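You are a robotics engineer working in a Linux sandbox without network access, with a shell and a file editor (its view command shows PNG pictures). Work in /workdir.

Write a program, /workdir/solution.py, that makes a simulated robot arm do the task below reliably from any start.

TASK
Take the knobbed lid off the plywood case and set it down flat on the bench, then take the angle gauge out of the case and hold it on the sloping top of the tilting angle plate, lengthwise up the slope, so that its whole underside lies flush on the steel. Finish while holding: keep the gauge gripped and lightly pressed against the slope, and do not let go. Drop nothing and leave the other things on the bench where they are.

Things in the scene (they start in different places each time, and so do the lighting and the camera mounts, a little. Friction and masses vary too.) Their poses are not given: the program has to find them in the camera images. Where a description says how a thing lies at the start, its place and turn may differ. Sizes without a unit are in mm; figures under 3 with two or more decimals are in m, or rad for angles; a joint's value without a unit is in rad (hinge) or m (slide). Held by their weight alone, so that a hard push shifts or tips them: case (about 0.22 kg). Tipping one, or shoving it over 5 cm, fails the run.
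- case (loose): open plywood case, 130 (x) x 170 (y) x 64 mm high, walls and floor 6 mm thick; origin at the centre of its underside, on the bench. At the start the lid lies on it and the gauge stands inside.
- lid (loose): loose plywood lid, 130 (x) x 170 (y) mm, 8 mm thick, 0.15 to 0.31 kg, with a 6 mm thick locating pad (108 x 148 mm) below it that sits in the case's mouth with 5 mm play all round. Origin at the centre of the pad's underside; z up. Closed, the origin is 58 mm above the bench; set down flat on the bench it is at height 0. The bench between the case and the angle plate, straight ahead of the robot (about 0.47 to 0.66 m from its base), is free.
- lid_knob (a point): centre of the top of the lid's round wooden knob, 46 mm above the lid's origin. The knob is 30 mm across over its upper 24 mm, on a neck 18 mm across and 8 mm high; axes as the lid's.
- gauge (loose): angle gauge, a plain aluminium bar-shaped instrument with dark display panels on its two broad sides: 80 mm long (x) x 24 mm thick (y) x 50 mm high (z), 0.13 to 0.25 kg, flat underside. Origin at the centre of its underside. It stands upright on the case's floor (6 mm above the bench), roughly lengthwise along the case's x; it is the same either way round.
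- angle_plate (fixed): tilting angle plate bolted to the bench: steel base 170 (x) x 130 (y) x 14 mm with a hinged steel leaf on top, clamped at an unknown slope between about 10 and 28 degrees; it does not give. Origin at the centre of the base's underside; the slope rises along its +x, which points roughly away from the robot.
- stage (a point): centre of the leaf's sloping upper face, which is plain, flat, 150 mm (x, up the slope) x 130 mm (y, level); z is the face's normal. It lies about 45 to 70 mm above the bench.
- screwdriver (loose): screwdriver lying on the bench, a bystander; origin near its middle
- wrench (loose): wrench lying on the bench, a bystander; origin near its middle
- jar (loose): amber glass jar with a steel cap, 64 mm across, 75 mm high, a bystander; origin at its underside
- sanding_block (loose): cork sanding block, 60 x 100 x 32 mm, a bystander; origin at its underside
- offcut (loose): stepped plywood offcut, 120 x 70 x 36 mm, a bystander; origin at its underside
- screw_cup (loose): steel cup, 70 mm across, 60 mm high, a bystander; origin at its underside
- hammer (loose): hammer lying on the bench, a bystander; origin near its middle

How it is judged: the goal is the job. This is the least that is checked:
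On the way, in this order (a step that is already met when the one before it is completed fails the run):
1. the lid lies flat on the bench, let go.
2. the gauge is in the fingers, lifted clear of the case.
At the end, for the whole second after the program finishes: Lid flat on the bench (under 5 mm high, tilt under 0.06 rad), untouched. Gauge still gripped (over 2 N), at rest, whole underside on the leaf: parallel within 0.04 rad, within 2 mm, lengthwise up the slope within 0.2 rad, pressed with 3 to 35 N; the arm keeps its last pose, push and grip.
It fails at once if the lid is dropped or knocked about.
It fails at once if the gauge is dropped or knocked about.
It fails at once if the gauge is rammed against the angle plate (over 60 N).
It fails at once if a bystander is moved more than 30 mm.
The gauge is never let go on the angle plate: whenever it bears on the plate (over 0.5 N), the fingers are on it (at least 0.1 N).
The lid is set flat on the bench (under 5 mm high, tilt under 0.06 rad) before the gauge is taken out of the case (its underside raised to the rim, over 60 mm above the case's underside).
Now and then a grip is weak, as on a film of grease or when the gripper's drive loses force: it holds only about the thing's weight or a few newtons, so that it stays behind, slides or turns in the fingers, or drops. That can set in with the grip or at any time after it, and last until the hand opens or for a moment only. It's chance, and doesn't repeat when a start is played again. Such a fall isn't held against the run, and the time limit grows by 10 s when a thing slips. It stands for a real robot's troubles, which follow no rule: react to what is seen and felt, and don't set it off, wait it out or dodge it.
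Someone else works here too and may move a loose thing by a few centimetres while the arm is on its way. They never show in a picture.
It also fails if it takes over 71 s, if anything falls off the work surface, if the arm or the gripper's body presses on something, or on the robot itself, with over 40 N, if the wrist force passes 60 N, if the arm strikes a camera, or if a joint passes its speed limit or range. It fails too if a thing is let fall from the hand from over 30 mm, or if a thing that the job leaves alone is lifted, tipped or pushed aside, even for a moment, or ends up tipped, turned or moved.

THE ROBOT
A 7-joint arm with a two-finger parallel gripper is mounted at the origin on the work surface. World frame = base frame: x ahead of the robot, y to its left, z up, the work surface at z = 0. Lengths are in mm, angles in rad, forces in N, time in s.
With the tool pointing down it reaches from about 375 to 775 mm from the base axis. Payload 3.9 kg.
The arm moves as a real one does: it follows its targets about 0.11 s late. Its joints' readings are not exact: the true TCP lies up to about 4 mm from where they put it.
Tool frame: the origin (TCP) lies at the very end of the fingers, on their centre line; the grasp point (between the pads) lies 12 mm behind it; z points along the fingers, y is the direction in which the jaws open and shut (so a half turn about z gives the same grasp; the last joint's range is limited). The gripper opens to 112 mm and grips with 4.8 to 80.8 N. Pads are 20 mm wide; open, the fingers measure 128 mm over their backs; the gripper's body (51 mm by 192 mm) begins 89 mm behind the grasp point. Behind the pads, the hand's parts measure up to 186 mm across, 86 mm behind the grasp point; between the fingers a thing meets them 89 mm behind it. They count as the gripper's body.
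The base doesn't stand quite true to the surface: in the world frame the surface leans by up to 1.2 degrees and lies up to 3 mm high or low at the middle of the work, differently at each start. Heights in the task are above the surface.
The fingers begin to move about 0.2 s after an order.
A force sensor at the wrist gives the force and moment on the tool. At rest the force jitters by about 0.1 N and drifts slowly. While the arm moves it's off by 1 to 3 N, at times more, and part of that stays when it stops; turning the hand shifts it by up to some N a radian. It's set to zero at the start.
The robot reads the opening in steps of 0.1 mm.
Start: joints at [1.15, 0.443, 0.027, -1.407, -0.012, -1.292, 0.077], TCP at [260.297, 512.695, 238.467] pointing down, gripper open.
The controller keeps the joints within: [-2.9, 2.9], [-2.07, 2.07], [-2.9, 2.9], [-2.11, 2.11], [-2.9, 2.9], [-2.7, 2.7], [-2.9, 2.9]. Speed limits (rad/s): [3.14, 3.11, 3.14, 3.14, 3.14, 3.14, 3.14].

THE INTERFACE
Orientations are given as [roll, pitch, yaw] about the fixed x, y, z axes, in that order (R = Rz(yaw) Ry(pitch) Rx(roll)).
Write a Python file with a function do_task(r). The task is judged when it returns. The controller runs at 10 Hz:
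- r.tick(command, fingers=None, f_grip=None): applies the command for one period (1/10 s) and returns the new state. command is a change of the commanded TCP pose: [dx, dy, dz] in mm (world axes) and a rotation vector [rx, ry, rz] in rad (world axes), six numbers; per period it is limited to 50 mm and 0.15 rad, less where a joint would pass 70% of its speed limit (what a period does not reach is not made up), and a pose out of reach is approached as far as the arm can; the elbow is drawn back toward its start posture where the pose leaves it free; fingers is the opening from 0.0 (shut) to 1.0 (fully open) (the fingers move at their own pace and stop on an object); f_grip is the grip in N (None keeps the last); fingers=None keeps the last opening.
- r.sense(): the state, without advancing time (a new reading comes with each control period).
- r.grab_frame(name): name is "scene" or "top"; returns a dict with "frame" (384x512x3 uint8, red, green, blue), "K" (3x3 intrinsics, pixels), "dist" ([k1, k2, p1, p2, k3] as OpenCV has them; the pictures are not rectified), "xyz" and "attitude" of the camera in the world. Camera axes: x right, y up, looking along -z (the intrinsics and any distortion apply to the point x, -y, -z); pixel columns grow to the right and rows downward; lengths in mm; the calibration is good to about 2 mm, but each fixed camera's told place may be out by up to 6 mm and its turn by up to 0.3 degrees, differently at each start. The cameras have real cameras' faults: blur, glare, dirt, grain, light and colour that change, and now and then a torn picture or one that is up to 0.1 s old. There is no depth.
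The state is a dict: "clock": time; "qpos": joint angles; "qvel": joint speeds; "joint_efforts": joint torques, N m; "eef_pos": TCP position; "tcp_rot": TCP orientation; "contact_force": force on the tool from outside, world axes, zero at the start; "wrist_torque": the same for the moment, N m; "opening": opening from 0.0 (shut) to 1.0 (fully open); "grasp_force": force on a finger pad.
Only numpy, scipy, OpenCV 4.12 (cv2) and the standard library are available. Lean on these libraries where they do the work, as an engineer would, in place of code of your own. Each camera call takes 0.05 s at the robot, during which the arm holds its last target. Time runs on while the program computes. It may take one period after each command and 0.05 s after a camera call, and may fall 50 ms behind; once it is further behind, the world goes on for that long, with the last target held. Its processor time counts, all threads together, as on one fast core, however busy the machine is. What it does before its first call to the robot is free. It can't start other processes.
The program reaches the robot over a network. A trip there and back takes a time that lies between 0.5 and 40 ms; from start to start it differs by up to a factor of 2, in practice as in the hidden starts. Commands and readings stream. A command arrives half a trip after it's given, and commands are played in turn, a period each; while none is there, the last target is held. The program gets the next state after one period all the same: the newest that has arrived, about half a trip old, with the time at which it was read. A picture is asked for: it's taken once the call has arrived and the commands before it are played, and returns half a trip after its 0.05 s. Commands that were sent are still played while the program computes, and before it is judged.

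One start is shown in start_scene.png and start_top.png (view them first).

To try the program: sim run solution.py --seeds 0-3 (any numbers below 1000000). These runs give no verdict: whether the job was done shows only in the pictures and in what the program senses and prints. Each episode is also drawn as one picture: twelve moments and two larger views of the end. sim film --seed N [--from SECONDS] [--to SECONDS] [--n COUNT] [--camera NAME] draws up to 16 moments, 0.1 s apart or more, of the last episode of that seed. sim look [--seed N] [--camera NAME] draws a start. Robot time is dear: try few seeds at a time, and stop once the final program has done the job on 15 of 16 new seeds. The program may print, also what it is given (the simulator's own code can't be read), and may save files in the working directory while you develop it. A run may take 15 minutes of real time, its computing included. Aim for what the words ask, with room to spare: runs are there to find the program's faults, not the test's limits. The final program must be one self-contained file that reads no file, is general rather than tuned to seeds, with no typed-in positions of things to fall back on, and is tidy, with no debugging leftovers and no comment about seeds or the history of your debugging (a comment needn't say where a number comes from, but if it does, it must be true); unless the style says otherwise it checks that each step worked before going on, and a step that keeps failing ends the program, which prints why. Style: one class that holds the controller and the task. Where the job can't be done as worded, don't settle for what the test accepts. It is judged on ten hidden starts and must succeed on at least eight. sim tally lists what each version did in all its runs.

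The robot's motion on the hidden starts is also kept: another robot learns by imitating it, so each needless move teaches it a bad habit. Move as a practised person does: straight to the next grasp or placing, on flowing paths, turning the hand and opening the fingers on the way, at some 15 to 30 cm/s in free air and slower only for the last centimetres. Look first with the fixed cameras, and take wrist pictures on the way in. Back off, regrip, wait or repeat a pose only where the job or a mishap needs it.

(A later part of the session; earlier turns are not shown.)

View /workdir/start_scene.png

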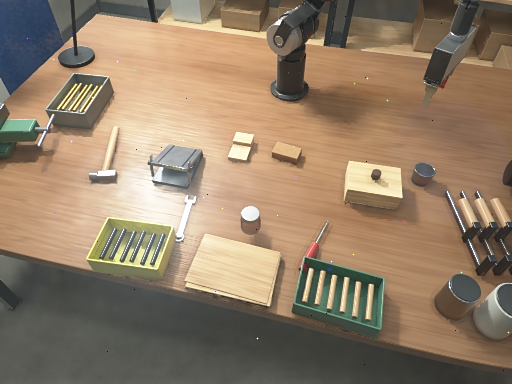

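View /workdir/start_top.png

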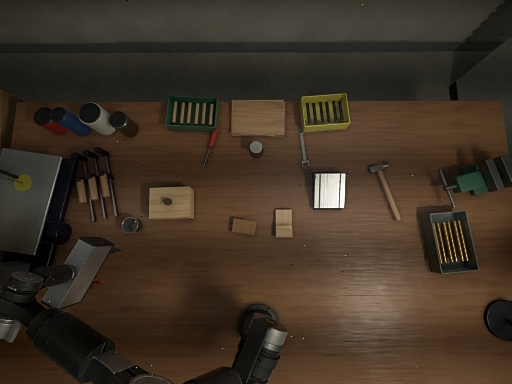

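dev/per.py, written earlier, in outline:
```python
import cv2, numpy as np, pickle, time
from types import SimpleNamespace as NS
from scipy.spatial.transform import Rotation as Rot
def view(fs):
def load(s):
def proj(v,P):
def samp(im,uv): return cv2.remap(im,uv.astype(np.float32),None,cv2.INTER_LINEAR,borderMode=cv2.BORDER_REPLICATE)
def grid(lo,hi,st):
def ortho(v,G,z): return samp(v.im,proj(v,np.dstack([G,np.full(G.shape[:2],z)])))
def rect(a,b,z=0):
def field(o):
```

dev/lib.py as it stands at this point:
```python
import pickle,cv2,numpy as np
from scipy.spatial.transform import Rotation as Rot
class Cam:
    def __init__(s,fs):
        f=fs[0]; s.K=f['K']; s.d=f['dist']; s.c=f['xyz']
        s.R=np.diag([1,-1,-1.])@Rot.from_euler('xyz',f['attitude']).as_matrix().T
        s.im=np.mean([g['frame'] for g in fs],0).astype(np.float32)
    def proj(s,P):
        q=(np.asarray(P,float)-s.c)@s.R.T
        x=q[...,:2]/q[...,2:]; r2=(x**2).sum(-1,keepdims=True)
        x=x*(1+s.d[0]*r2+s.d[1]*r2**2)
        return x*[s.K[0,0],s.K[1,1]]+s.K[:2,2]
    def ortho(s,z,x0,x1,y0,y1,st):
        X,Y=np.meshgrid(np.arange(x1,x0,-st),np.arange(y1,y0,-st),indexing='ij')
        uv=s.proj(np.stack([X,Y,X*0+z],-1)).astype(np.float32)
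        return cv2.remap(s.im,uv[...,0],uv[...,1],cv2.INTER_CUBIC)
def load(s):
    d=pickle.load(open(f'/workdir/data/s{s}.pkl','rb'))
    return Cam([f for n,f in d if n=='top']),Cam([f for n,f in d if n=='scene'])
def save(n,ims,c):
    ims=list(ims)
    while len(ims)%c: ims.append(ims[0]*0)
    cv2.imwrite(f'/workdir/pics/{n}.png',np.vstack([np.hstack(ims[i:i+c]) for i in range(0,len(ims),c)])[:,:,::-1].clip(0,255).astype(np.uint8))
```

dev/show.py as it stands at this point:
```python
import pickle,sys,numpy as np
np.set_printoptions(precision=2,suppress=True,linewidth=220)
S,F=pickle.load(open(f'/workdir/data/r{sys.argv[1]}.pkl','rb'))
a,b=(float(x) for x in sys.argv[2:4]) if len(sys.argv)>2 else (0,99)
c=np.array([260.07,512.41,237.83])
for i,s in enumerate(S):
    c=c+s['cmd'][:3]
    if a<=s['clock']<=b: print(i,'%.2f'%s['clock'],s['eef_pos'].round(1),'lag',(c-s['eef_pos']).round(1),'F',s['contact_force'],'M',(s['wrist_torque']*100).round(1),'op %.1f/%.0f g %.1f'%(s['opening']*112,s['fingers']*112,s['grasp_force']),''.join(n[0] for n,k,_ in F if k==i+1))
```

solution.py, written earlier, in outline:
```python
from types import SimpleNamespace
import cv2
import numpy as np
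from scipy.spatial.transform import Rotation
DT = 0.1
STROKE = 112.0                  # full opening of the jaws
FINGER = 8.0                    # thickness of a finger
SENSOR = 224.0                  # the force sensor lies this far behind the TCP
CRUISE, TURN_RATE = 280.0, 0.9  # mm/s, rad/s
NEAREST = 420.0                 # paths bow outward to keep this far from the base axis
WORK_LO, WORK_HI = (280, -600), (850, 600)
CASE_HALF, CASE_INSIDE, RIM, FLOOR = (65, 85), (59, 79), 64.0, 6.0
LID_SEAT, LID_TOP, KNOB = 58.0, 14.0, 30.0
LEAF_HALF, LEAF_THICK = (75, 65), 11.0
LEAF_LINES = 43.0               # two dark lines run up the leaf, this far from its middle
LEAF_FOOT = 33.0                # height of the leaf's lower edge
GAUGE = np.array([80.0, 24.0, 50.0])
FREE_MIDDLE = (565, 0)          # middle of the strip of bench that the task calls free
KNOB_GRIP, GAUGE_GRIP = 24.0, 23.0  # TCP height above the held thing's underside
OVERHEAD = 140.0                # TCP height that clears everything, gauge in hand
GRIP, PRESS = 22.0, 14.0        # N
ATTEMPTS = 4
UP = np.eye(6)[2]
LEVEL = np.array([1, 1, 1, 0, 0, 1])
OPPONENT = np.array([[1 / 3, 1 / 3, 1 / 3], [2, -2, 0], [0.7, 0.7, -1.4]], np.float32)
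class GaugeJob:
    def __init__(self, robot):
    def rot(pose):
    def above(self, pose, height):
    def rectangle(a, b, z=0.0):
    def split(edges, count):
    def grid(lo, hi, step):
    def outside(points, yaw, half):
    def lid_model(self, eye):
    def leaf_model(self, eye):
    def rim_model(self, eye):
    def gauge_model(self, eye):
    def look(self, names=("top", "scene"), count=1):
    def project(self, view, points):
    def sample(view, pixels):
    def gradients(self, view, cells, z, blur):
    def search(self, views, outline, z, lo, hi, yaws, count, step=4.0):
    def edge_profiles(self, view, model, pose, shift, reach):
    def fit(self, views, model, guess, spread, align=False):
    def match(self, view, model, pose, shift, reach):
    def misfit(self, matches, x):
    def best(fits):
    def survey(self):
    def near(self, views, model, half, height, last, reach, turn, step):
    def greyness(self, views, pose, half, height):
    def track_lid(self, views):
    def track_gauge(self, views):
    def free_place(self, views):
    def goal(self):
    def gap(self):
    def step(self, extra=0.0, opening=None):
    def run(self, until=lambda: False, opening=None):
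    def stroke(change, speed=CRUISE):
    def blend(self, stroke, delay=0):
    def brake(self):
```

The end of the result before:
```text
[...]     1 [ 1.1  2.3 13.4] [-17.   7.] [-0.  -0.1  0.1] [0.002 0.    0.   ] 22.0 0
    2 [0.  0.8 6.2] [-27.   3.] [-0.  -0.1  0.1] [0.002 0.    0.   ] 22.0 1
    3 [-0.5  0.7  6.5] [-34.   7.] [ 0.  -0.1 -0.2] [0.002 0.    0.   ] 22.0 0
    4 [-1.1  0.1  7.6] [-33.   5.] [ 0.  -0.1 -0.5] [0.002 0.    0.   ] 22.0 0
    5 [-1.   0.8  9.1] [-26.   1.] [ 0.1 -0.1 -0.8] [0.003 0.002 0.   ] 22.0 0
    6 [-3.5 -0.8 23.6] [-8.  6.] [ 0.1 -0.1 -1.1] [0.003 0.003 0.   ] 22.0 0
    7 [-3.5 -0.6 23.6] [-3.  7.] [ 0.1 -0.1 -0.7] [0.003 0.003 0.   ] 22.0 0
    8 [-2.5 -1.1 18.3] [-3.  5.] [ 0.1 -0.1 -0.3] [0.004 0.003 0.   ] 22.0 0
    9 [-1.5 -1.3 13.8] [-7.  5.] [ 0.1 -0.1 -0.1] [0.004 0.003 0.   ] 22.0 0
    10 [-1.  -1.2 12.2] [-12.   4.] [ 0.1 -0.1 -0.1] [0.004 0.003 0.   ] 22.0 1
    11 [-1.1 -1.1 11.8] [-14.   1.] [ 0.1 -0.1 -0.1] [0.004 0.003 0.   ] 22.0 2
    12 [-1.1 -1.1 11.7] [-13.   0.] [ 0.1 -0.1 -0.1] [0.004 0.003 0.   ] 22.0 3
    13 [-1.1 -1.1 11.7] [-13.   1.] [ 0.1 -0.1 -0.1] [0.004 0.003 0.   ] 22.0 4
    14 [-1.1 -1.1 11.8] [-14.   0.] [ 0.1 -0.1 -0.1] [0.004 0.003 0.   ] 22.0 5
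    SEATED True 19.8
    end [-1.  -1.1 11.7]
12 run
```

```bash
cd /workdir; cat > dev/q.py <<'E'
import pickle,sys,numpy as np
from scipy.spatial.transform import Rotation as R
np.set_printoptions(precision=2,suppress=True,linewidth=220)
for s in sys.argv[1:]:
    S,F=pickle.load(open(f'/workdir/data/r{s}.pkl','rb'))
    q=np.array([x['qpos'] for x in S]); v=np.array([x['qvel'] for x in S])
    c=np.array([260.3,512.7,238.5])+np.cumsum([x['cmd'][:3] for x in S],0); p=np.array([x['eef_pos'] for x in S])
    print(s,'min',q.min(0),'max',q.max(0),'v',abs(v).max(0),'res',abs(p[2:]-.9*c[1:-1]-.1*c[:-2]).max(0),'end',(p-c)[-1])
    if len(sys.argv)==2:
        for i in range(105,160,2): print(i,p[i],q[i],v[i],p[i]-c[i-1])
E
python dev/q.py $(seq 0 15); python dev/q.py 11
cat > dev/off.py <<'E'
import sys,pickle,numpy as np,time
sys.path.insert(0,'/workdir')
import solution as so
class Fake:
    def __init__(s,F): s.F={n:[f for m,f in F if m==n] for n in('top','scene')}; s.i={'top':0,'scene':0}
    def sense(s): return dict(eef_pos=np.array([260,512,238.]),tcp_rot=np.array([np.pi,0,1.1]),opening=1)
    def grab_frame(s,n): s.i[n]+=1; return s.F[n][(s.i[n]-1)%len(s.F[n])]
def job(s): return so.GaugeJob(Fake(pickle.load(open(f'/workdir/data/s{s}.pkl','rb'))))
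E
```

```text
0 min [-0.64  0.28 -0.25 -1.94 -0.02 -1.29 -1.07] max [ 1.15  0.67  0.14 -1.41  0.5  -0.5   0.67] v [0.95 0.3  0.28 0.42 0.58 0.42 1.3 ] res [4.81 4.5  5.63] end [ 1.27 -4.4  -0.37]
1 min [-0.3   0.27 -0.27 -1.78 -0.09 -1.29 -0.69] max [ 1.15  0.76  0.03 -1.33  0.14 -0.72  0.66] v [0.58 0.33 0.21 0.5  0.14 0.37 0.82] res [4.29 5.42 5.02] end [-0.19 -0.58 -0.57]
2 min [-0.61  0.25 -0.22 -1.98 -0.05 -1.29 -0.71] max [ 1.15  0.78  0.06 -1.28  0.41 -0.45  0.67] v [0.72 0.36 0.21 0.63 0.36 0.4  0.8 ] res [4.25 3.56 5.86] end [-0.89 -0.82 -3.69]
3 min [-0.54  0.22 -0.36 -1.92 -0.26 -1.29 -0.69] max [ 1.15  0.78  0.03 -1.28  0.18 -0.7   1.21] v [0.65 0.34 0.22 0.57 0.21 0.36 0.86] res [4.35 4.94 5.42] end [1.94 3.14 1.46]
4 min [-0.45  0.38 -0.18 -1.79 -0.06 -1.29 -0.39] max [ 1.15  0.8   0.07 -1.2   0.18 -0.53  0.7 ] v [0.62 0.31 0.23 0.57 0.23 0.4  0.69] res [3.95 6.59 4.87] end [ 0.19 -1.42 -3.07]
5 min [-0.22  0.23 -0.36 -1.98 -0.51 -1.29 -0.49] max [ 1.15  0.68  0.03 -1.41  0.18 -0.61  1.57] v [0.82 0.34 0.24 0.47 0.49 0.39 1.23] res [4.46 4.68 5.93] end [-0.12 -0.53  0.62]
6 min [-0.53  0.22 -0.38 -1.9  -0.29 -1.29 -0.37] max [ 1.15  0.77  0.04 -1.26  0.19 -0.71  1.21] v [0.64 0.34 0.24 0.58 0.2  0.36 0.73] res [4.18 4.95 5.27] end [0.58 0.9  0.98]
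7 min [-0.32  0.25 -0.29 -1.99 -0.08 -1.29 -0.42] max [ 1.15  0.7   0.12 -1.41  0.19 -0.51  1.31] v [0.64 0.3  0.28 0.45 0.28 0.42 1.09] res [3.97 4.42 5.18] end [-0.05  0.21 -4.04]
8 min [-0.32  0.3  -0.31 -2.04 -0.01 -1.29 -0.66] max [ 1.15  0.62  0.03 -1.41  0.24 -0.4   0.41] v [0.62 0.33 0.26 0.36 0.28 0.44 0.73] res [3.87 5.3  4.35] end [ 1.01 -0.67 -3.01]
9 min [-0.51  0.23 -0.38 -1.91 -0.11 -1.29 -0.49] max [ 1.15  0.71  0.07 -1.41  0.19 -0.55  0.32] v [0.65 0.3  0.23 0.48 0.15 0.36 0.53] res [4.28 4.85 4.66] end [0.49 0.19 1.09]
10 min [-0.77  0.32 -0.18 -1.87 -0.06 -1.29 -1.22] max [ 1.15  0.83  0.15 -1.19  0.5  -0.59  0.67] v [0.85 0.37 0.23 0.68 0.5  0.5  1.2 ] res [4.1  6.42 5.22] end [ 0.59  1.79 -0.14]
11 min [ 0.23  0.18 -1.07 -2.11 -0.1  -1.29 -1.19] max [ 1.15  0.75  0.03 -1.38  1.16 -0.58  0.99] v [1.03 0.4  1.92 0.67 1.47 0.42 2.13] res [4.08 3.66 6.17] end [-0.3   0.33  0.08]
12 min [-0.58  0.23 -0.38 -1.96 -0.48 -1.29 -0.53] max [ 1.15  0.73  0.03 -1.38  0.19 -0.58  1.4 ] v [0.75 0.33 0.23 0.55 0.4  0.38 1.01] res [4.21 4.8  5.55] end [-0.37  1.2   0.94]
13 min [-0.21  0.32 -0.35 -1.85 -0.45 -1.29 -0.31] max [ 1.15  0.81  0.04 -1.23  0.14 -0.57  1.48] v [0.87 0.37 0.26 0.66 0.42 0.53 1.07] res [4.01 6.2  6.31] end [ 1.96 -2.63  0.83]
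14 min [-0.59  0.22 -0.36 -1.84 -0.18 -1.29 -0.81] max [ 1.15  0.76  0.03 -1.3   0.17 -0.53  0.55] v [0.65 0.32 0.22 0.5  0.21 0.37 0.67] res [4.26 4.93 5.15] end [2.05 1.52 2.51]
15 min [-0.55  0.2  -0.2  -2.08 -0.07 -1.29 -1.06] max [ 1.15  0.85  0.08 -1.12  0.69 -0.32  0.84] v [1.03 0.42 0.27 0.77 0.76 0.51 1.43] res [4.96 3.9  5.58] end [ 1.91 -0.92  1.05]
11 min [ 0.23  0.18 -1.07 -2.11 -0.1  -1.29 -1.19] max [ 1.15  0.75  0.03 -1.38  1.16 -0.58  0.99] v [1.03 0.4  1.92 0.67 1.47 0.42 2.13] res [4.08 3.66 6.17] end [-0.3   0.33  0.08]
105 [513.63 332.89  28.6 ] [ 0.62  0.73  0.02 -1.52 -0.02 -0.9   0.99] [-0.   -0.06  0.   -0.    0.   -0.16 -0.  ] [-2.01 -1.44 -4.34]
107 [513.67 332.4   52.63] [ 0.62  0.7   0.02 -1.51 -0.02 -0.94  0.99] [-0.   -0.23 -0.    0.14 -0.   -0.31  0.  ] [-1.96 -1.93 -2.97]
109 [515.22 332.81  89.33] [ 0.62  0.65  0.02 -1.48 -0.02 -1.01  0.99] [ 0.   -0.21  0.    0.16  0.   -0.37  0.  ] [-0.41 -1.53 -0.97]
111 [515.47 332.35 123.93] [ 0.62  0.61  0.02 -1.44 -0.02 -1.08  0.99] [ 0.   -0.17 -0.    0.14 -0.   -0.3   0.  ] [-0.17 -1.99 -1.06]
113 [513.71 329.34 147.89] [ 0.62  0.58  0.02 -1.44 -0.02 -1.12  0.98] [-0.04 -0.22 -0.   -0.16 -0.02 -0.   -0.11] [-0.02  2.3   0.23]
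115 [503.17 298.12 153.19] [ 0.61  0.52  0.01 -1.53 -0.03 -1.08  0.95] [-0.06 -0.35 -0.19 -0.62 -0.05  0.36 -0.23] [-2.03  3.97  0.5 ]
117 [490.9  247.49 153.86] [ 0.6   0.44 -0.04 -1.66 -0.04 -1.    0.9 ] [-0.09 -0.38 -0.21 -0.66 -0.08  0.42 -0.29] [-1.22  3.85  1.17]
119 [477.74 195.26 154.05] [ 0.58  0.37 -0.08 -1.78 -0.06 -0.92  0.84] [-0.12 -0.36 -0.22 -0.6  -0.09  0.4  -0.32] [-0.8   3.76  1.36]
121 [464.3  142.72 154.05] [ 0.55  0.3  -0.12 -1.9  -0.08 -0.84  0.77] [-0.16 -0.34 -0.22 -0.54 -0.1   0.39 -0.36] [-0.39  3.64  1.36]
123 [450.47  89.99 154.04] [ 0.51  0.24 -0.17 -2.   -0.1  -0.76  0.69] [-0.2  -0.31 -0.26 -0.47 -0.08  0.37 -0.45] [-0.02  3.56  1.35]
125 [436.89  36.19 154.45] [ 0.49  0.18 -0.25 -2.08 -0.1  -0.69  0.57] [ 0.17 -0.14 -0.83 -0.28  0.15  0.37 -0.79] [1.03 2.53 1.76]
127 [421.57 -18.88 156.  ] [ 0.64  0.2  -0.56 -2.11  0.03 -0.62  0.33] [ 1.03  0.29 -1.92 -0.01  1.11  0.3  -1.63] [0.78 0.2  3.31]
129 [405.3  -70.28 154.89] [ 0.77  0.27 -0.88 -2.11  0.3  -0.58 -0.05] [ 0.13  0.4  -1.18 -0.    1.47  0.07 -2.13] [-0.07  1.36  2.2 ]
131 [ 393.27 -118.56  155.32] [ 0.72  0.34 -1.04 -2.11  0.57 -0.58 -0.46] [-0.55  0.19 -0.41  0.    1.   -0.04 -1.71] [3.1  3.94 2.63]
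133 [ 383.44 -152.62  155.51] [ 0.61  0.35 -1.07 -2.11  0.69 -0.59 -0.69] [-0.38 -0.   -0.01  0.    0.28 -0.04 -0.61] [3.23 2.93 2.82]
135 [ 381.65 -163.59  153.25] [ 0.56  0.36 -1.07 -2.11  0.75 -0.59 -0.78] [-0.23  0.17  0.06 -0.    0.4   0.   -0.45] [ 2.42 -0.43  3.82]
137 [ 387.89 -164.56  137.83] [ 0.5   0.42 -1.04 -2.11  0.87 -0.59 -0.9 ] [-0.35  0.35  0.16  0.    0.68 -0.   -0.69] [2.53 0.03 4.74]
139 [ 393.98 -166.53  119.75] [ 0.44  0.48 -1.02 -2.11  0.98 -0.59 -1.01] [-0.2   0.21  0.1  -0.    0.4  -0.01 -0.41] [ 1.88 -0.36  4.64]
141 [ 397.82 -167.35  109.51] [ 0.41  0.51 -1.   -2.11  1.04 -0.59 -1.07] [-0.11  0.13  0.07  0.    0.22 -0.   -0.21] [ 2.13 -0.34  3.99]
143 [ 398.33 -167.34  101.8 ] [ 0.4   0.53 -0.99 -2.11  1.07 -0.59 -1.1 ] [-0.06  0.07  0.04 -0.01  0.11  0.   -0.1 ] [0.73 0.11 1.38]
145 [ 398.78 -167.48   98.04] [ 0.39  0.54 -0.99 -2.11  1.09 -0.59 -1.12] [-0.03  0.03  0.02 -0.    0.06  0.   -0.06] [0.15 0.21 0.34]
147 [ 399.35 -167.44   95.86] [ 0.38  0.55 -0.98 -2.11  1.1  -0.59 -1.13] [-0.03  0.03  0.02 -0.    0.05 -0.   -0.05] [0.02 0.41 0.03]
149 [ 399.98 -167.41   93.86] [ 0.38  0.55 -0.98 -2.11  1.11 -0.59 -1.14] [-0.03  0.02  0.02 -0.    0.05  0.   -0.05] [-0.04  0.6  -0.11]
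151 [ 400.64 -167.41   91.95] [ 0.37  0.56 -0.97 -2.11  1.12 -0.59 -1.15] [-0.03  0.02  0.02 -0.    0.05  0.   -0.05] [-0.09  0.76 -0.15]
153 [ 401.41 -167.87   90.11] [ 0.37  0.56 -0.97 -2.11  1.13 -0.59 -1.15] [-0.03  0.02  0.02 -0.    0.05  0.01 -0.05] [-0.02  0.48 -0.12]
155 [ 402.14 -168.28   88.27] [ 0.36  0.56 -0.97 -2.11  1.14 -0.59 -1.16] [-0.03  0.02  0.02 -0.    0.05  0.01 -0.04] [ 0.02  0.23 -0.1 ]
157 [ 402.86 -168.56   86.43] [ 0.36  0.57 -0.96 -2.11  1.14 -0.59 -1.17] [-0.03  0.02  0.02 -0.    0.04  0.01 -0.04] [ 0.03  0.11 -0.07]
159 [ 403.34 -168.9    84.83] [ 0.35  0.57 -0.96 -2.11  1.15 -0.59 -1.18] [-0.02  0.01 -0.    0.    0.03 -0.   -0.04] [-0.19 -0.06  0.2 ]
```

```bash
cd /workdir/dev; python - <<'E'
from per import *
from lib import save
ims=[]
for s in range(16):
    S,F=pickle.load(open(f'/workdir/data/r{s}.pkl','rb'))
    g=np.array([x['grasp_force'] for x in S]); o=np.array([x['opening']*112 for x in S]); f=np.array([x['fingers'] for x in S])
    m=(f==0)&(np.roll(f,9)==0)&(np.arange(len(f))>9); print(s,g[m].min().round(1),np.unique(o[m].round(1)))
    sc=[f for n,k,f in F if n=='scene']; a=sc[0]['frame'][90:290].astype(float); b=sc[-1]['frame'][90:290].astype(float); b*=a.mean((0,1))/b.mean((0,1))
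    ims.append(128+1.5*(b-a))
save('d',ims,4)
E
```

View /workdir/pics/d.png

```text
0 18.0 [23.8 29.5]
1 18.0 [23.8 29.5]
2 17.9 [23.8 24.  29.5]
3 18.0 [23.8 29.5]
4 22.0 [23.8 29.5]
5 21.8 [23.8 24.  29.5]
6 21.9 [23.8 29.5]
7 21.6 [24.1 29.5 29.6]
8 22.0 [23.8 29.5]
9 21.7 [24.  29.5]
10 22.0 [23.8 29.5]
11 22.0 [23.8 29.5]
12 21.9 [23.8 24.  29.5]
13 10.4 [23.8 29.5 29.6]
14 13.5 [23.8 24.  29.5]
15 21.9 [23.8 29.5]
```

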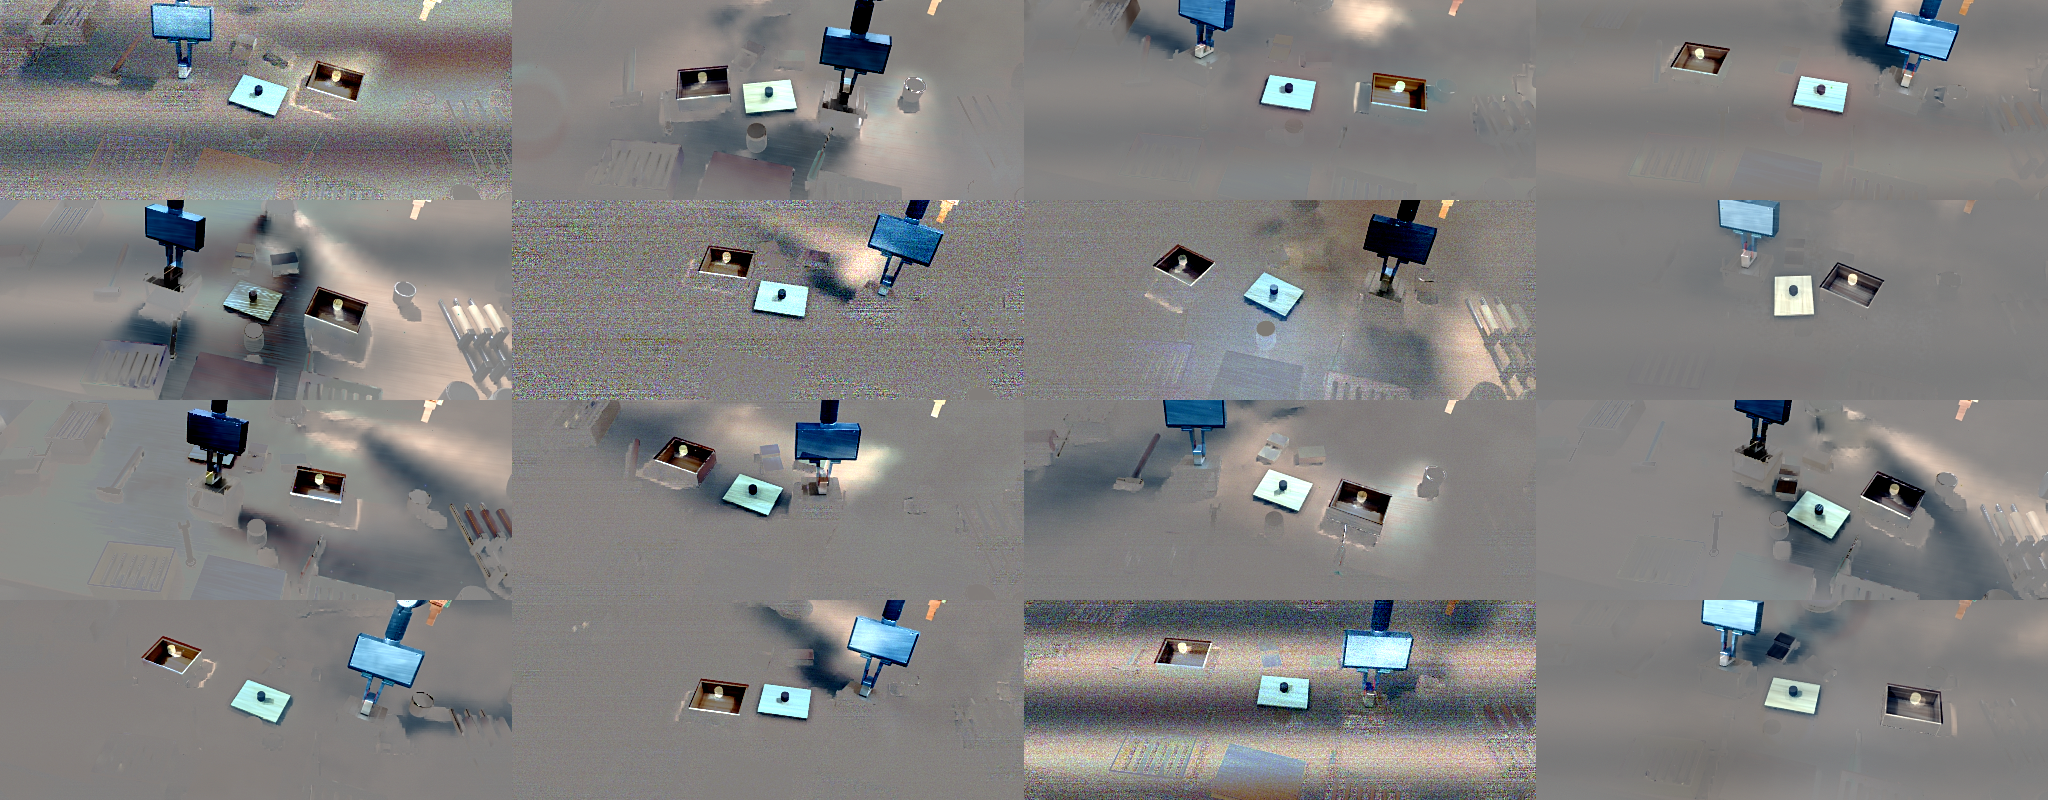

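```bash
cd /workdir; for s in 13 14; do python dev/show.py $s | awk '/\/0 / { if ($NF ~ /[a-z]/) g=$(NF-1); else g=$NF; if (g<21 && g>0.01) print }'; echo; done; sim tally | tail -3
cd dev; python - <<'E'
from off import *
import cv2
from lib import save
ims=[]
for s in (1,3,4,7,9,12,13,14):
    S,F=pickle.load(open(f'/workdir/data/r{s}.pkl','rb'))
    j=so.GaugeJob(Fake(F[-2:])); v=j.look(['scene'])[0]; p=j.project(v,S[-1]['eef_pos'])
    ims.append(cv2.resize(cv2.getRectSubPix(F[-1][2]['frame'],(70,70),tuple(p)),None,fx=6,fy=6,interpolation=cv2.INTER_CUBIC))
save('e',ims,4)
E
```

View /workdir/pics/e.png

```text
72 7.86 [568.3  52.3  30.2] lag [-0.3 -0.3 -1.7] F [ 2.22  2.97 -0.94] M [ 1.9  1.9 -7.2] op 29.6/0 g 11.3 
73 7.96 [568.6  52.3  29.4] lag [-0.6 -0.3 -1.9] F [2.28 2.56 1.35] M [ 1.7  1.7 -7.4] op 29.6/0 g 10.4 
74 8.06 [568.5  52.2  28.6] lag [-0.5 -0.3 -0.5] F [2.48 2.54 0.95] M [ 4.5 -4.6 -5.2] op 29.6/0 g 10.4 

129 13.74 [ 512.6 -372.1   29.3] lag [-0.2 -0.2 -0.2] F [-0.23 -0.36 -0.06] M [-8.4 -4.6 -0. ] op 28.0/0 g 0.1 
161 16.94 [545.6 126.6 156.5] lag [ 4.5 25.7 -4.4] F [ 0.21 -0.13 -0.84] M [-7.8 33.6 -0.7] op 24.0/0 g 13.5 

version 5, dev/run.py: 4 runs, on seeds 0-3; peak wrist force 29 N, highest fall 0 mm, largest shift of a thing to be left alone 0 mm
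version 6, dev/run.py: 12 runs, on seeds 4-15; peak wrist force 41 N, highest fall 0 mm, largest shift of a thing to be left alone 4 mm
The program as it stands hasn't run.
Traceback (most recent call last):
  File "<stdin>", line 7, in <module>
  File "/workdir/dev/off.py", line 5, in __init__
    def __init__(s,F): s.F={n:[f for m,f in F if m==n] for n in('top','scene')}; s.i={'top':0,'scene':0}
                                     ^^^
ValueError: too many values to unpack (expected 2)
```

```text
The path /workdir/pics/e.png does not exist. Please provide a valid path.
```

```bash
cd /workdir; python dev/show.py 13 7 8.6;  python dev/show.py 14 16.5 17.4; python dev/show.py 8 5.5 9
cd dev; python - <<'E'
from off import *
import cv2
from lib import save
ims=[]
for s in (1,3,4,7,9,12,13,14):
    S,F=pickle.load(open(f'/workdir/data/r{s}.pkl','rb'))
    j=so.GaugeJob(Fake([(n,f) for n,k,f in F[-2:]])); v=j.look(['scene'])[0]; p=j.project(v,S[-1]['eef_pos'])
    ims.append(cv2.resize(cv2.getRectSubPix(F[-1][2]['frame'],(70,70),tuple(p)),None,fx=6,fy=6,interpolation=cv2.INTER_CUBIC))
save('e',ims,4)
E
```

View /workdir/pics/e.png

```text
64 7.06 [567.9  53.8  51.8] lag [ 0.1 -1.9 -7. ] F [ 2.92  1.71 -1.75] M [ 1.   0.5 -7.6] op 29.5/0 g 22.0 
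65 7.16 [568.1  53.   45.6] lag [-0.1 -1.  -5.3] F [ 2.29  2.96 -1.91] M [ 0.1  0.7 -6.7] op 29.5/0 g 22.0 
66 7.26 [568.3  52.6  41.1] lag [-0.3 -0.6 -4.1] F [ 2.1   2.78 -1.49] M [-0.7  0.8 -8. ] op 29.5/0 g 22.0 
67 7.36 [568.3  52.3  37.8] lag [-0.3 -0.4 -3.3] F [ 2.22  2.27 -1.32] M [-0.4 -0.3 -7.8] op 29.5/0 g 22.0 
68 7.46 [568.3  52.3  35.3] lag [-0.3 -0.3 -2.6] F [ 2.17  2.67 -1.24] M [ 2.8  0.3 -7.6] op 29.5/0 g 22.0 
69 7.56 [568.3  52.3  33.5] lag [-0.3 -0.3 -2.1] F [ 2.17  2.51 -1.56] M [ 1.3  0.4 -6.4] op 29.5/0 g 22.0 
70 7.66 [568.3  52.3  32.2] lag [-0.3 -0.3 -1.7] F [ 2.4   2.56 -1.38] M [-0.8  0.2 -7.8] op 29.5/0 g 22.0 
71 7.76 [568.3  52.3  31.2] lag [-0.3 -0.3 -1.7] F [ 2.57  2.65 -1.25] M [-1.5 -0.6 -8.1] op 29.5/0 g 22.0 
72 7.86 [568.3  52.3  30.2] lag [-0.3 -0.3 -1.7] F [ 2.22  2.97 -0.94] M [ 1.9  1.9 -7.2] op 29.6/0 g 11.3 
73 7.96 [568.6  52.3  29.4] lag [-0.6 -0.3 -1.9] F [2.28 2.56 1.35] M [ 1.7  1.7 -7.4] op 29.6/0 g 10.4 
74 8.06 [568.5  52.2  28.6] lag [-0.5 -0.3 -0.5] F [2.48 2.54 0.95] M [ 4.5 -4.6 -5.2] op 29.6/0 g 10.4 
75 8.16 [568.5  52.2  28.6] lag [-0.5 -0.3 -0.4] F [2.43 2.58 1.16] M [ 3.6 -3.  -7.3] op 29.6/60 g 10.4 ts
76 8.37 [568.2  52.3  28.3] lag [-0.2 -0.3 -0.1] F [2.29 2.75 0.06] M [ 1.9 -0.  -6.4] op 38.3/60 g 0.0 
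77 8.47 [568.3  52.3  28.3] lag [-0.2 -0.3  1.4] F [2.48 2.68 0.06] M [ 0.3  0.7 -7. ] op 50.3/60 g 0.0 
78 8.57 [567.9  52.2  28.3] lag [ 0.1 -0.2  7.4] F [ 3.13  2.97 -0.1 ] M [ 1.4 -5.4 -7.7] op 58.6/60 g 0.0 
157 16.54 [540.8  18.4 154.1] lag [ 1.5 26.4 -2. ] F [-0.75  1.79 -1.42] M [-4.7 25.  -0.3] op 23.8/0 g 22.0 
158 16.64 [542.7  45.5 154.1] lag [ 1.6 26.1 -2.1] F [ 1.18  2.21 -2.52] M [-6.  27.1 -2.2] op 23.8/0 g 22.0 
159 16.74 [544.8  73.1 155.2] lag [ 1.4 25.5 -3.1] F [ 0.52 -0.05 -1.03] M [-6.  25.  -0.7] op 23.8/0 g 22.0 
160 16.84 [545.8 100.6 156.7] lag [ 2.3 24.8 -4.7] F [0.02 0.34 0.02] M [-2.2 24.2  1. ] op 23.8/0 g 22.0 
161 16.94 [545.6 126.6 156.5] lag [ 4.5 25.7 -4.4] F [ 0.21 -0.13 -0.84] M [-7.8 33.6 -0.7] op 24.0/0 g 13.5 
162 17.04 [547.4 153.3 156.5] lag [ 4.6 26.  -4.5] F [-1.39  0.24 -1.3 ] M [-5.9 32.8  0. ] op 23.8/0 g 22.0 
163 17.14 [549.4 180.1 156.6] lag [ 4.6 26.1 -4.6] F [ 0.46 -0.3  -0.9 ] M [-6.4 35.3 -0.2] op 23.8/0 g 22.0 
164 17.24 [551.2 206.7 156.6] lag [ 4.6 24.9 -4.6] F [-0.42  1.35 -2.03] M [-4.4 38.3 -0.7] op 23.8/0 g 22.0 
165 17.34 [552.8 231.8 156.6] lag [ 4.5 20.5 -4.6] F [-0.41  1.58 -2.13] M [ 1.4 39.   0.9] op 23.8/0 g 22.0 
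48 5.50 [ 386.9 -150.5  121.2] lag [-12.8 -26.8  -2. ] F [-2.61  5.98 -3.16] M [ 1.  -1.2 -7.1] op 29.5/0 g 22.0 
49 5.60 [ 375.  -176.   121.6] lag [-12.3 -25.3  -2.4] F [-2.23  5.23 -2.26] M [-2.2  0.  -5.6] op 29.5/0 g 22.0 
50 5.70 [ 362.5 -199.2  122.1] lag [ -9.2 -21.4  -2.8] F [-2.87  5.35 -4.  ] M [-8.3  2.3 -6.1] op 29.5/0 g 22.0 
51 5.80 [ 352.6 -218.1  122.6] lag [ -5.2 -14.9  -3.4] F [-2.61  6.66 -2.83] M [-9.7  8.1 -6.9] op 29.5/0 g 22.0 
52 5.90 [ 346.9 -231.1  122.8] lag [-2.3 -7.6 -3.6] F [-3.25  5.33 -2.94] M [-12.3   7.6  -6.3] op 29.5/0 g 22.0 
53 6.00 [ 344.3 -237.1  121.8] lag [-0.4 -2.9 -6.1] F [-2.12  5.27 -2.35] M [-10.    1.5  -6.3] op 29.5/0 g 22.0 
54 6.10 [ 344.2 -239.1  118. ] lag [-0.2 -0.9 -9.3] F [-3.33  6.18 -2.25] M [ 4.6  6.6 -5.8] op 29.5/0 g 22.0 
55 6.20 [ 346.4 -241.8  111.5] lag [ -2.4   1.8 -13.3] F [-1.9   6.59 -1.42] M [ -2.6 -10.3  -6.3] op 29.5/0 g 22.0 
56 6.30 [ 344.7 -242.1  100. ] lag [ -0.8   2.1 -15.8] F [-2.93  6.69 -2.29] M [ 1.2  5.4 -6.5] op 29.5/0 g 22.0 
57 6.40 [ 344.4 -241.7   85.8] lag [ -0.4   1.6 -16.8] F [-2.23  6.22 -3.15] M [ 1.6  0.7 -5.4] op 29.5/0 g 22.0 
58 6.50 [ 344.2 -241.5   71.3] lag [ -0.2   1.4 -13.3] F [-2.06  5.77 -3.08] M [ 2.5 -0.  -5. ] op 29.5/0 g 22.0 
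59 6.60 [ 343.9 -241.2   59.6] lag [ 0.1  1.2 -9.7] F [-2.19  6.37 -3.05] M [-0.2  0.6 -4.7] op 29.5/0 g 22.0 
60 6.70 [ 343.9 -240.7   51. ] lag [ 0.1  0.7 -7.1] F [-2.18  6.56 -3.74] M [ 2.1 -0.2 -6.1] op 29.5/0 g 22.0 
61 6.80 [ 344.1 -240.3   45. ] lag [-0.1  0.3 -5.3] F [-2.67  6.45 -3.07] M [ 1.1  0.2 -6.6] op 29.5/0 g 22.0 
62 6.90 [ 344.2 -240.1   40.6] lag [-0.2  0.1 -4.1] F [-2.52  6.36 -2.84] M [ 0.9 -0.3 -5.7] op 29.5/0 g 22.0 
63 7.00 [ 344.2 -240.    37.4] lag [-0.3 -0.  -3.2] F [-2.27  6.64 -2.83] M [ 1.7  0.6 -6.5] op 29.5/0 g 22.0 
64 7.10 [ 344.3 -239.9   35. ] lag [-0.3 -0.1 -2.5] F [-2.59  6.9  -2.99] M [ 1.9 -1.3 -7.3] op 29.5/0 g 22.0 
65 7.20 [ 344.3 -239.8   33.3] lag [-0.3 -0.2 -2. ] F [-2.77  6.42 -2.82] M [ 1.4 -0.4 -5.7] op 29.5/0 g 22.0 
66 7.30 [ 344.3 -239.8   32.1] lag [-0.3 -0.2 -1.8] F [-2.28  6.35 -3.23] M [-0.4 -0.6 -5.4] op 29.5/0 g 22.0 
67 7.40 [ 344.3 -239.8   31. ] lag [-0.3 -0.2 -1.7] F [-2.87  6.15 -3.02] M [ 0.2 -0.1 -3.8] op 29.5/0 g 22.0 
68 7.50 [ 344.3 -239.8   30. ] lag [-0.3 -0.2 -1.7] F [-2.52  6.5  -2.31] M [ 2.9  0.  -5.6] op 29.5/0 g 22.0 
69 7.60 [ 344.2 -239.8   29. ] lag [-0.3 -0.3 -1.7] F [-2.52  6.37 -2.54] M [ 0.9 -0.7 -5.2] op 29.5/0 g 22.0 
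70 7.70 [ 344.3 -239.8   27.9] lag [-0.3 -0.2 -1.6] F [-2.59  6.45 -2.7 ] M [ 1.2 -1.6 -6.9] op 29.5/0 g 22.0 
71 7.80 [ 344.2 -239.8   26.9] lag [-0.3 -0.3 -1.6] F [-2.42  6.52 -2.4 ] M [ 1.7  0.2 -6.4] op 29.5/0 g 22.0 
72 7.90 [ 344.2 -239.7   25.9] lag [-0.2 -0.3 -1.6] F [-2.48  6.32 -2.93] M [ 1.3 -1.  -8.2] op 29.5/0 g 22.0 
73 8.00 [ 344.2 -239.7   24.9] lag [-0.2 -0.3 -1.6] F [-2.54  6.36 -2.59] M [ 0.3 -0.9 -5.1] op 29.5/0 g 22.0 
74 8.10 [ 344.2 -239.7   23.9] lag [-0.2 -0.3 -1.6] F [-2.76  6.38 -2.45] M [ 1.1 -1.  -5.2] op 29.5/0 g 22.0 
75 8.20 [ 344.2 -239.8   23.2] lag [-0.3 -0.2 -1.9] F [-3.22  8.26 16.85] M [72.5 25.2 -6.8] op 29.5/0 g 22.0 
76 8.30 [ 344.3 -239.8   23.2] lag [-0.3 -0.2 -0. ] F [-3.08  8.65 19.6 ] M [75.7 27.9 -5.3] op 29.5/0 g 22.0 
77 8.40 [ 344.2 -239.8   23.1] lag [-0.2 -0.2  0. ] F [-3.14  8.53 19.64] M [75.4 27.2 -6.6] op 29.5/60 g 22.0 ts
78 8.60 [ 344.2 -239.8   23.1] lag [-0.3 -0.2  0.1] F [-2.08  5.37  0.75] M [-6.8 -4.9 -6.9] op 37.2/60 g 0.0 
79 8.70 [ 344.1 -239.8   23. ] lag [-0.2 -0.2  1.7] F [-2.35  5.93  0.27] M [-0.7 -1.5 -5.3] op 49.1/60 g 0.0 
80 8.80 [ 343.4 -239.    23.2] lag [ 0.6 -1.   7.7] F [-2.47  6.54 -0.57] M [-1.2 -0.7 -4.5] op 58.4/60 g 0.0 
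81 8.90 [ 340.8 -236.7   28. ] lag [ 3.8 -2.  15.3] F [-2.25  7.25 -1.74] M [ 4.5  2.5 -7.8] op 59.8/60 g 0.0 
82 9.00 [ 342.  -236.5   41.3] lag [ 5.2  3.1 18.9] F [-2.46  5.37 -0.38] M [-4.8  2.6 -6.6] op 60.0/60 g 0.0
```

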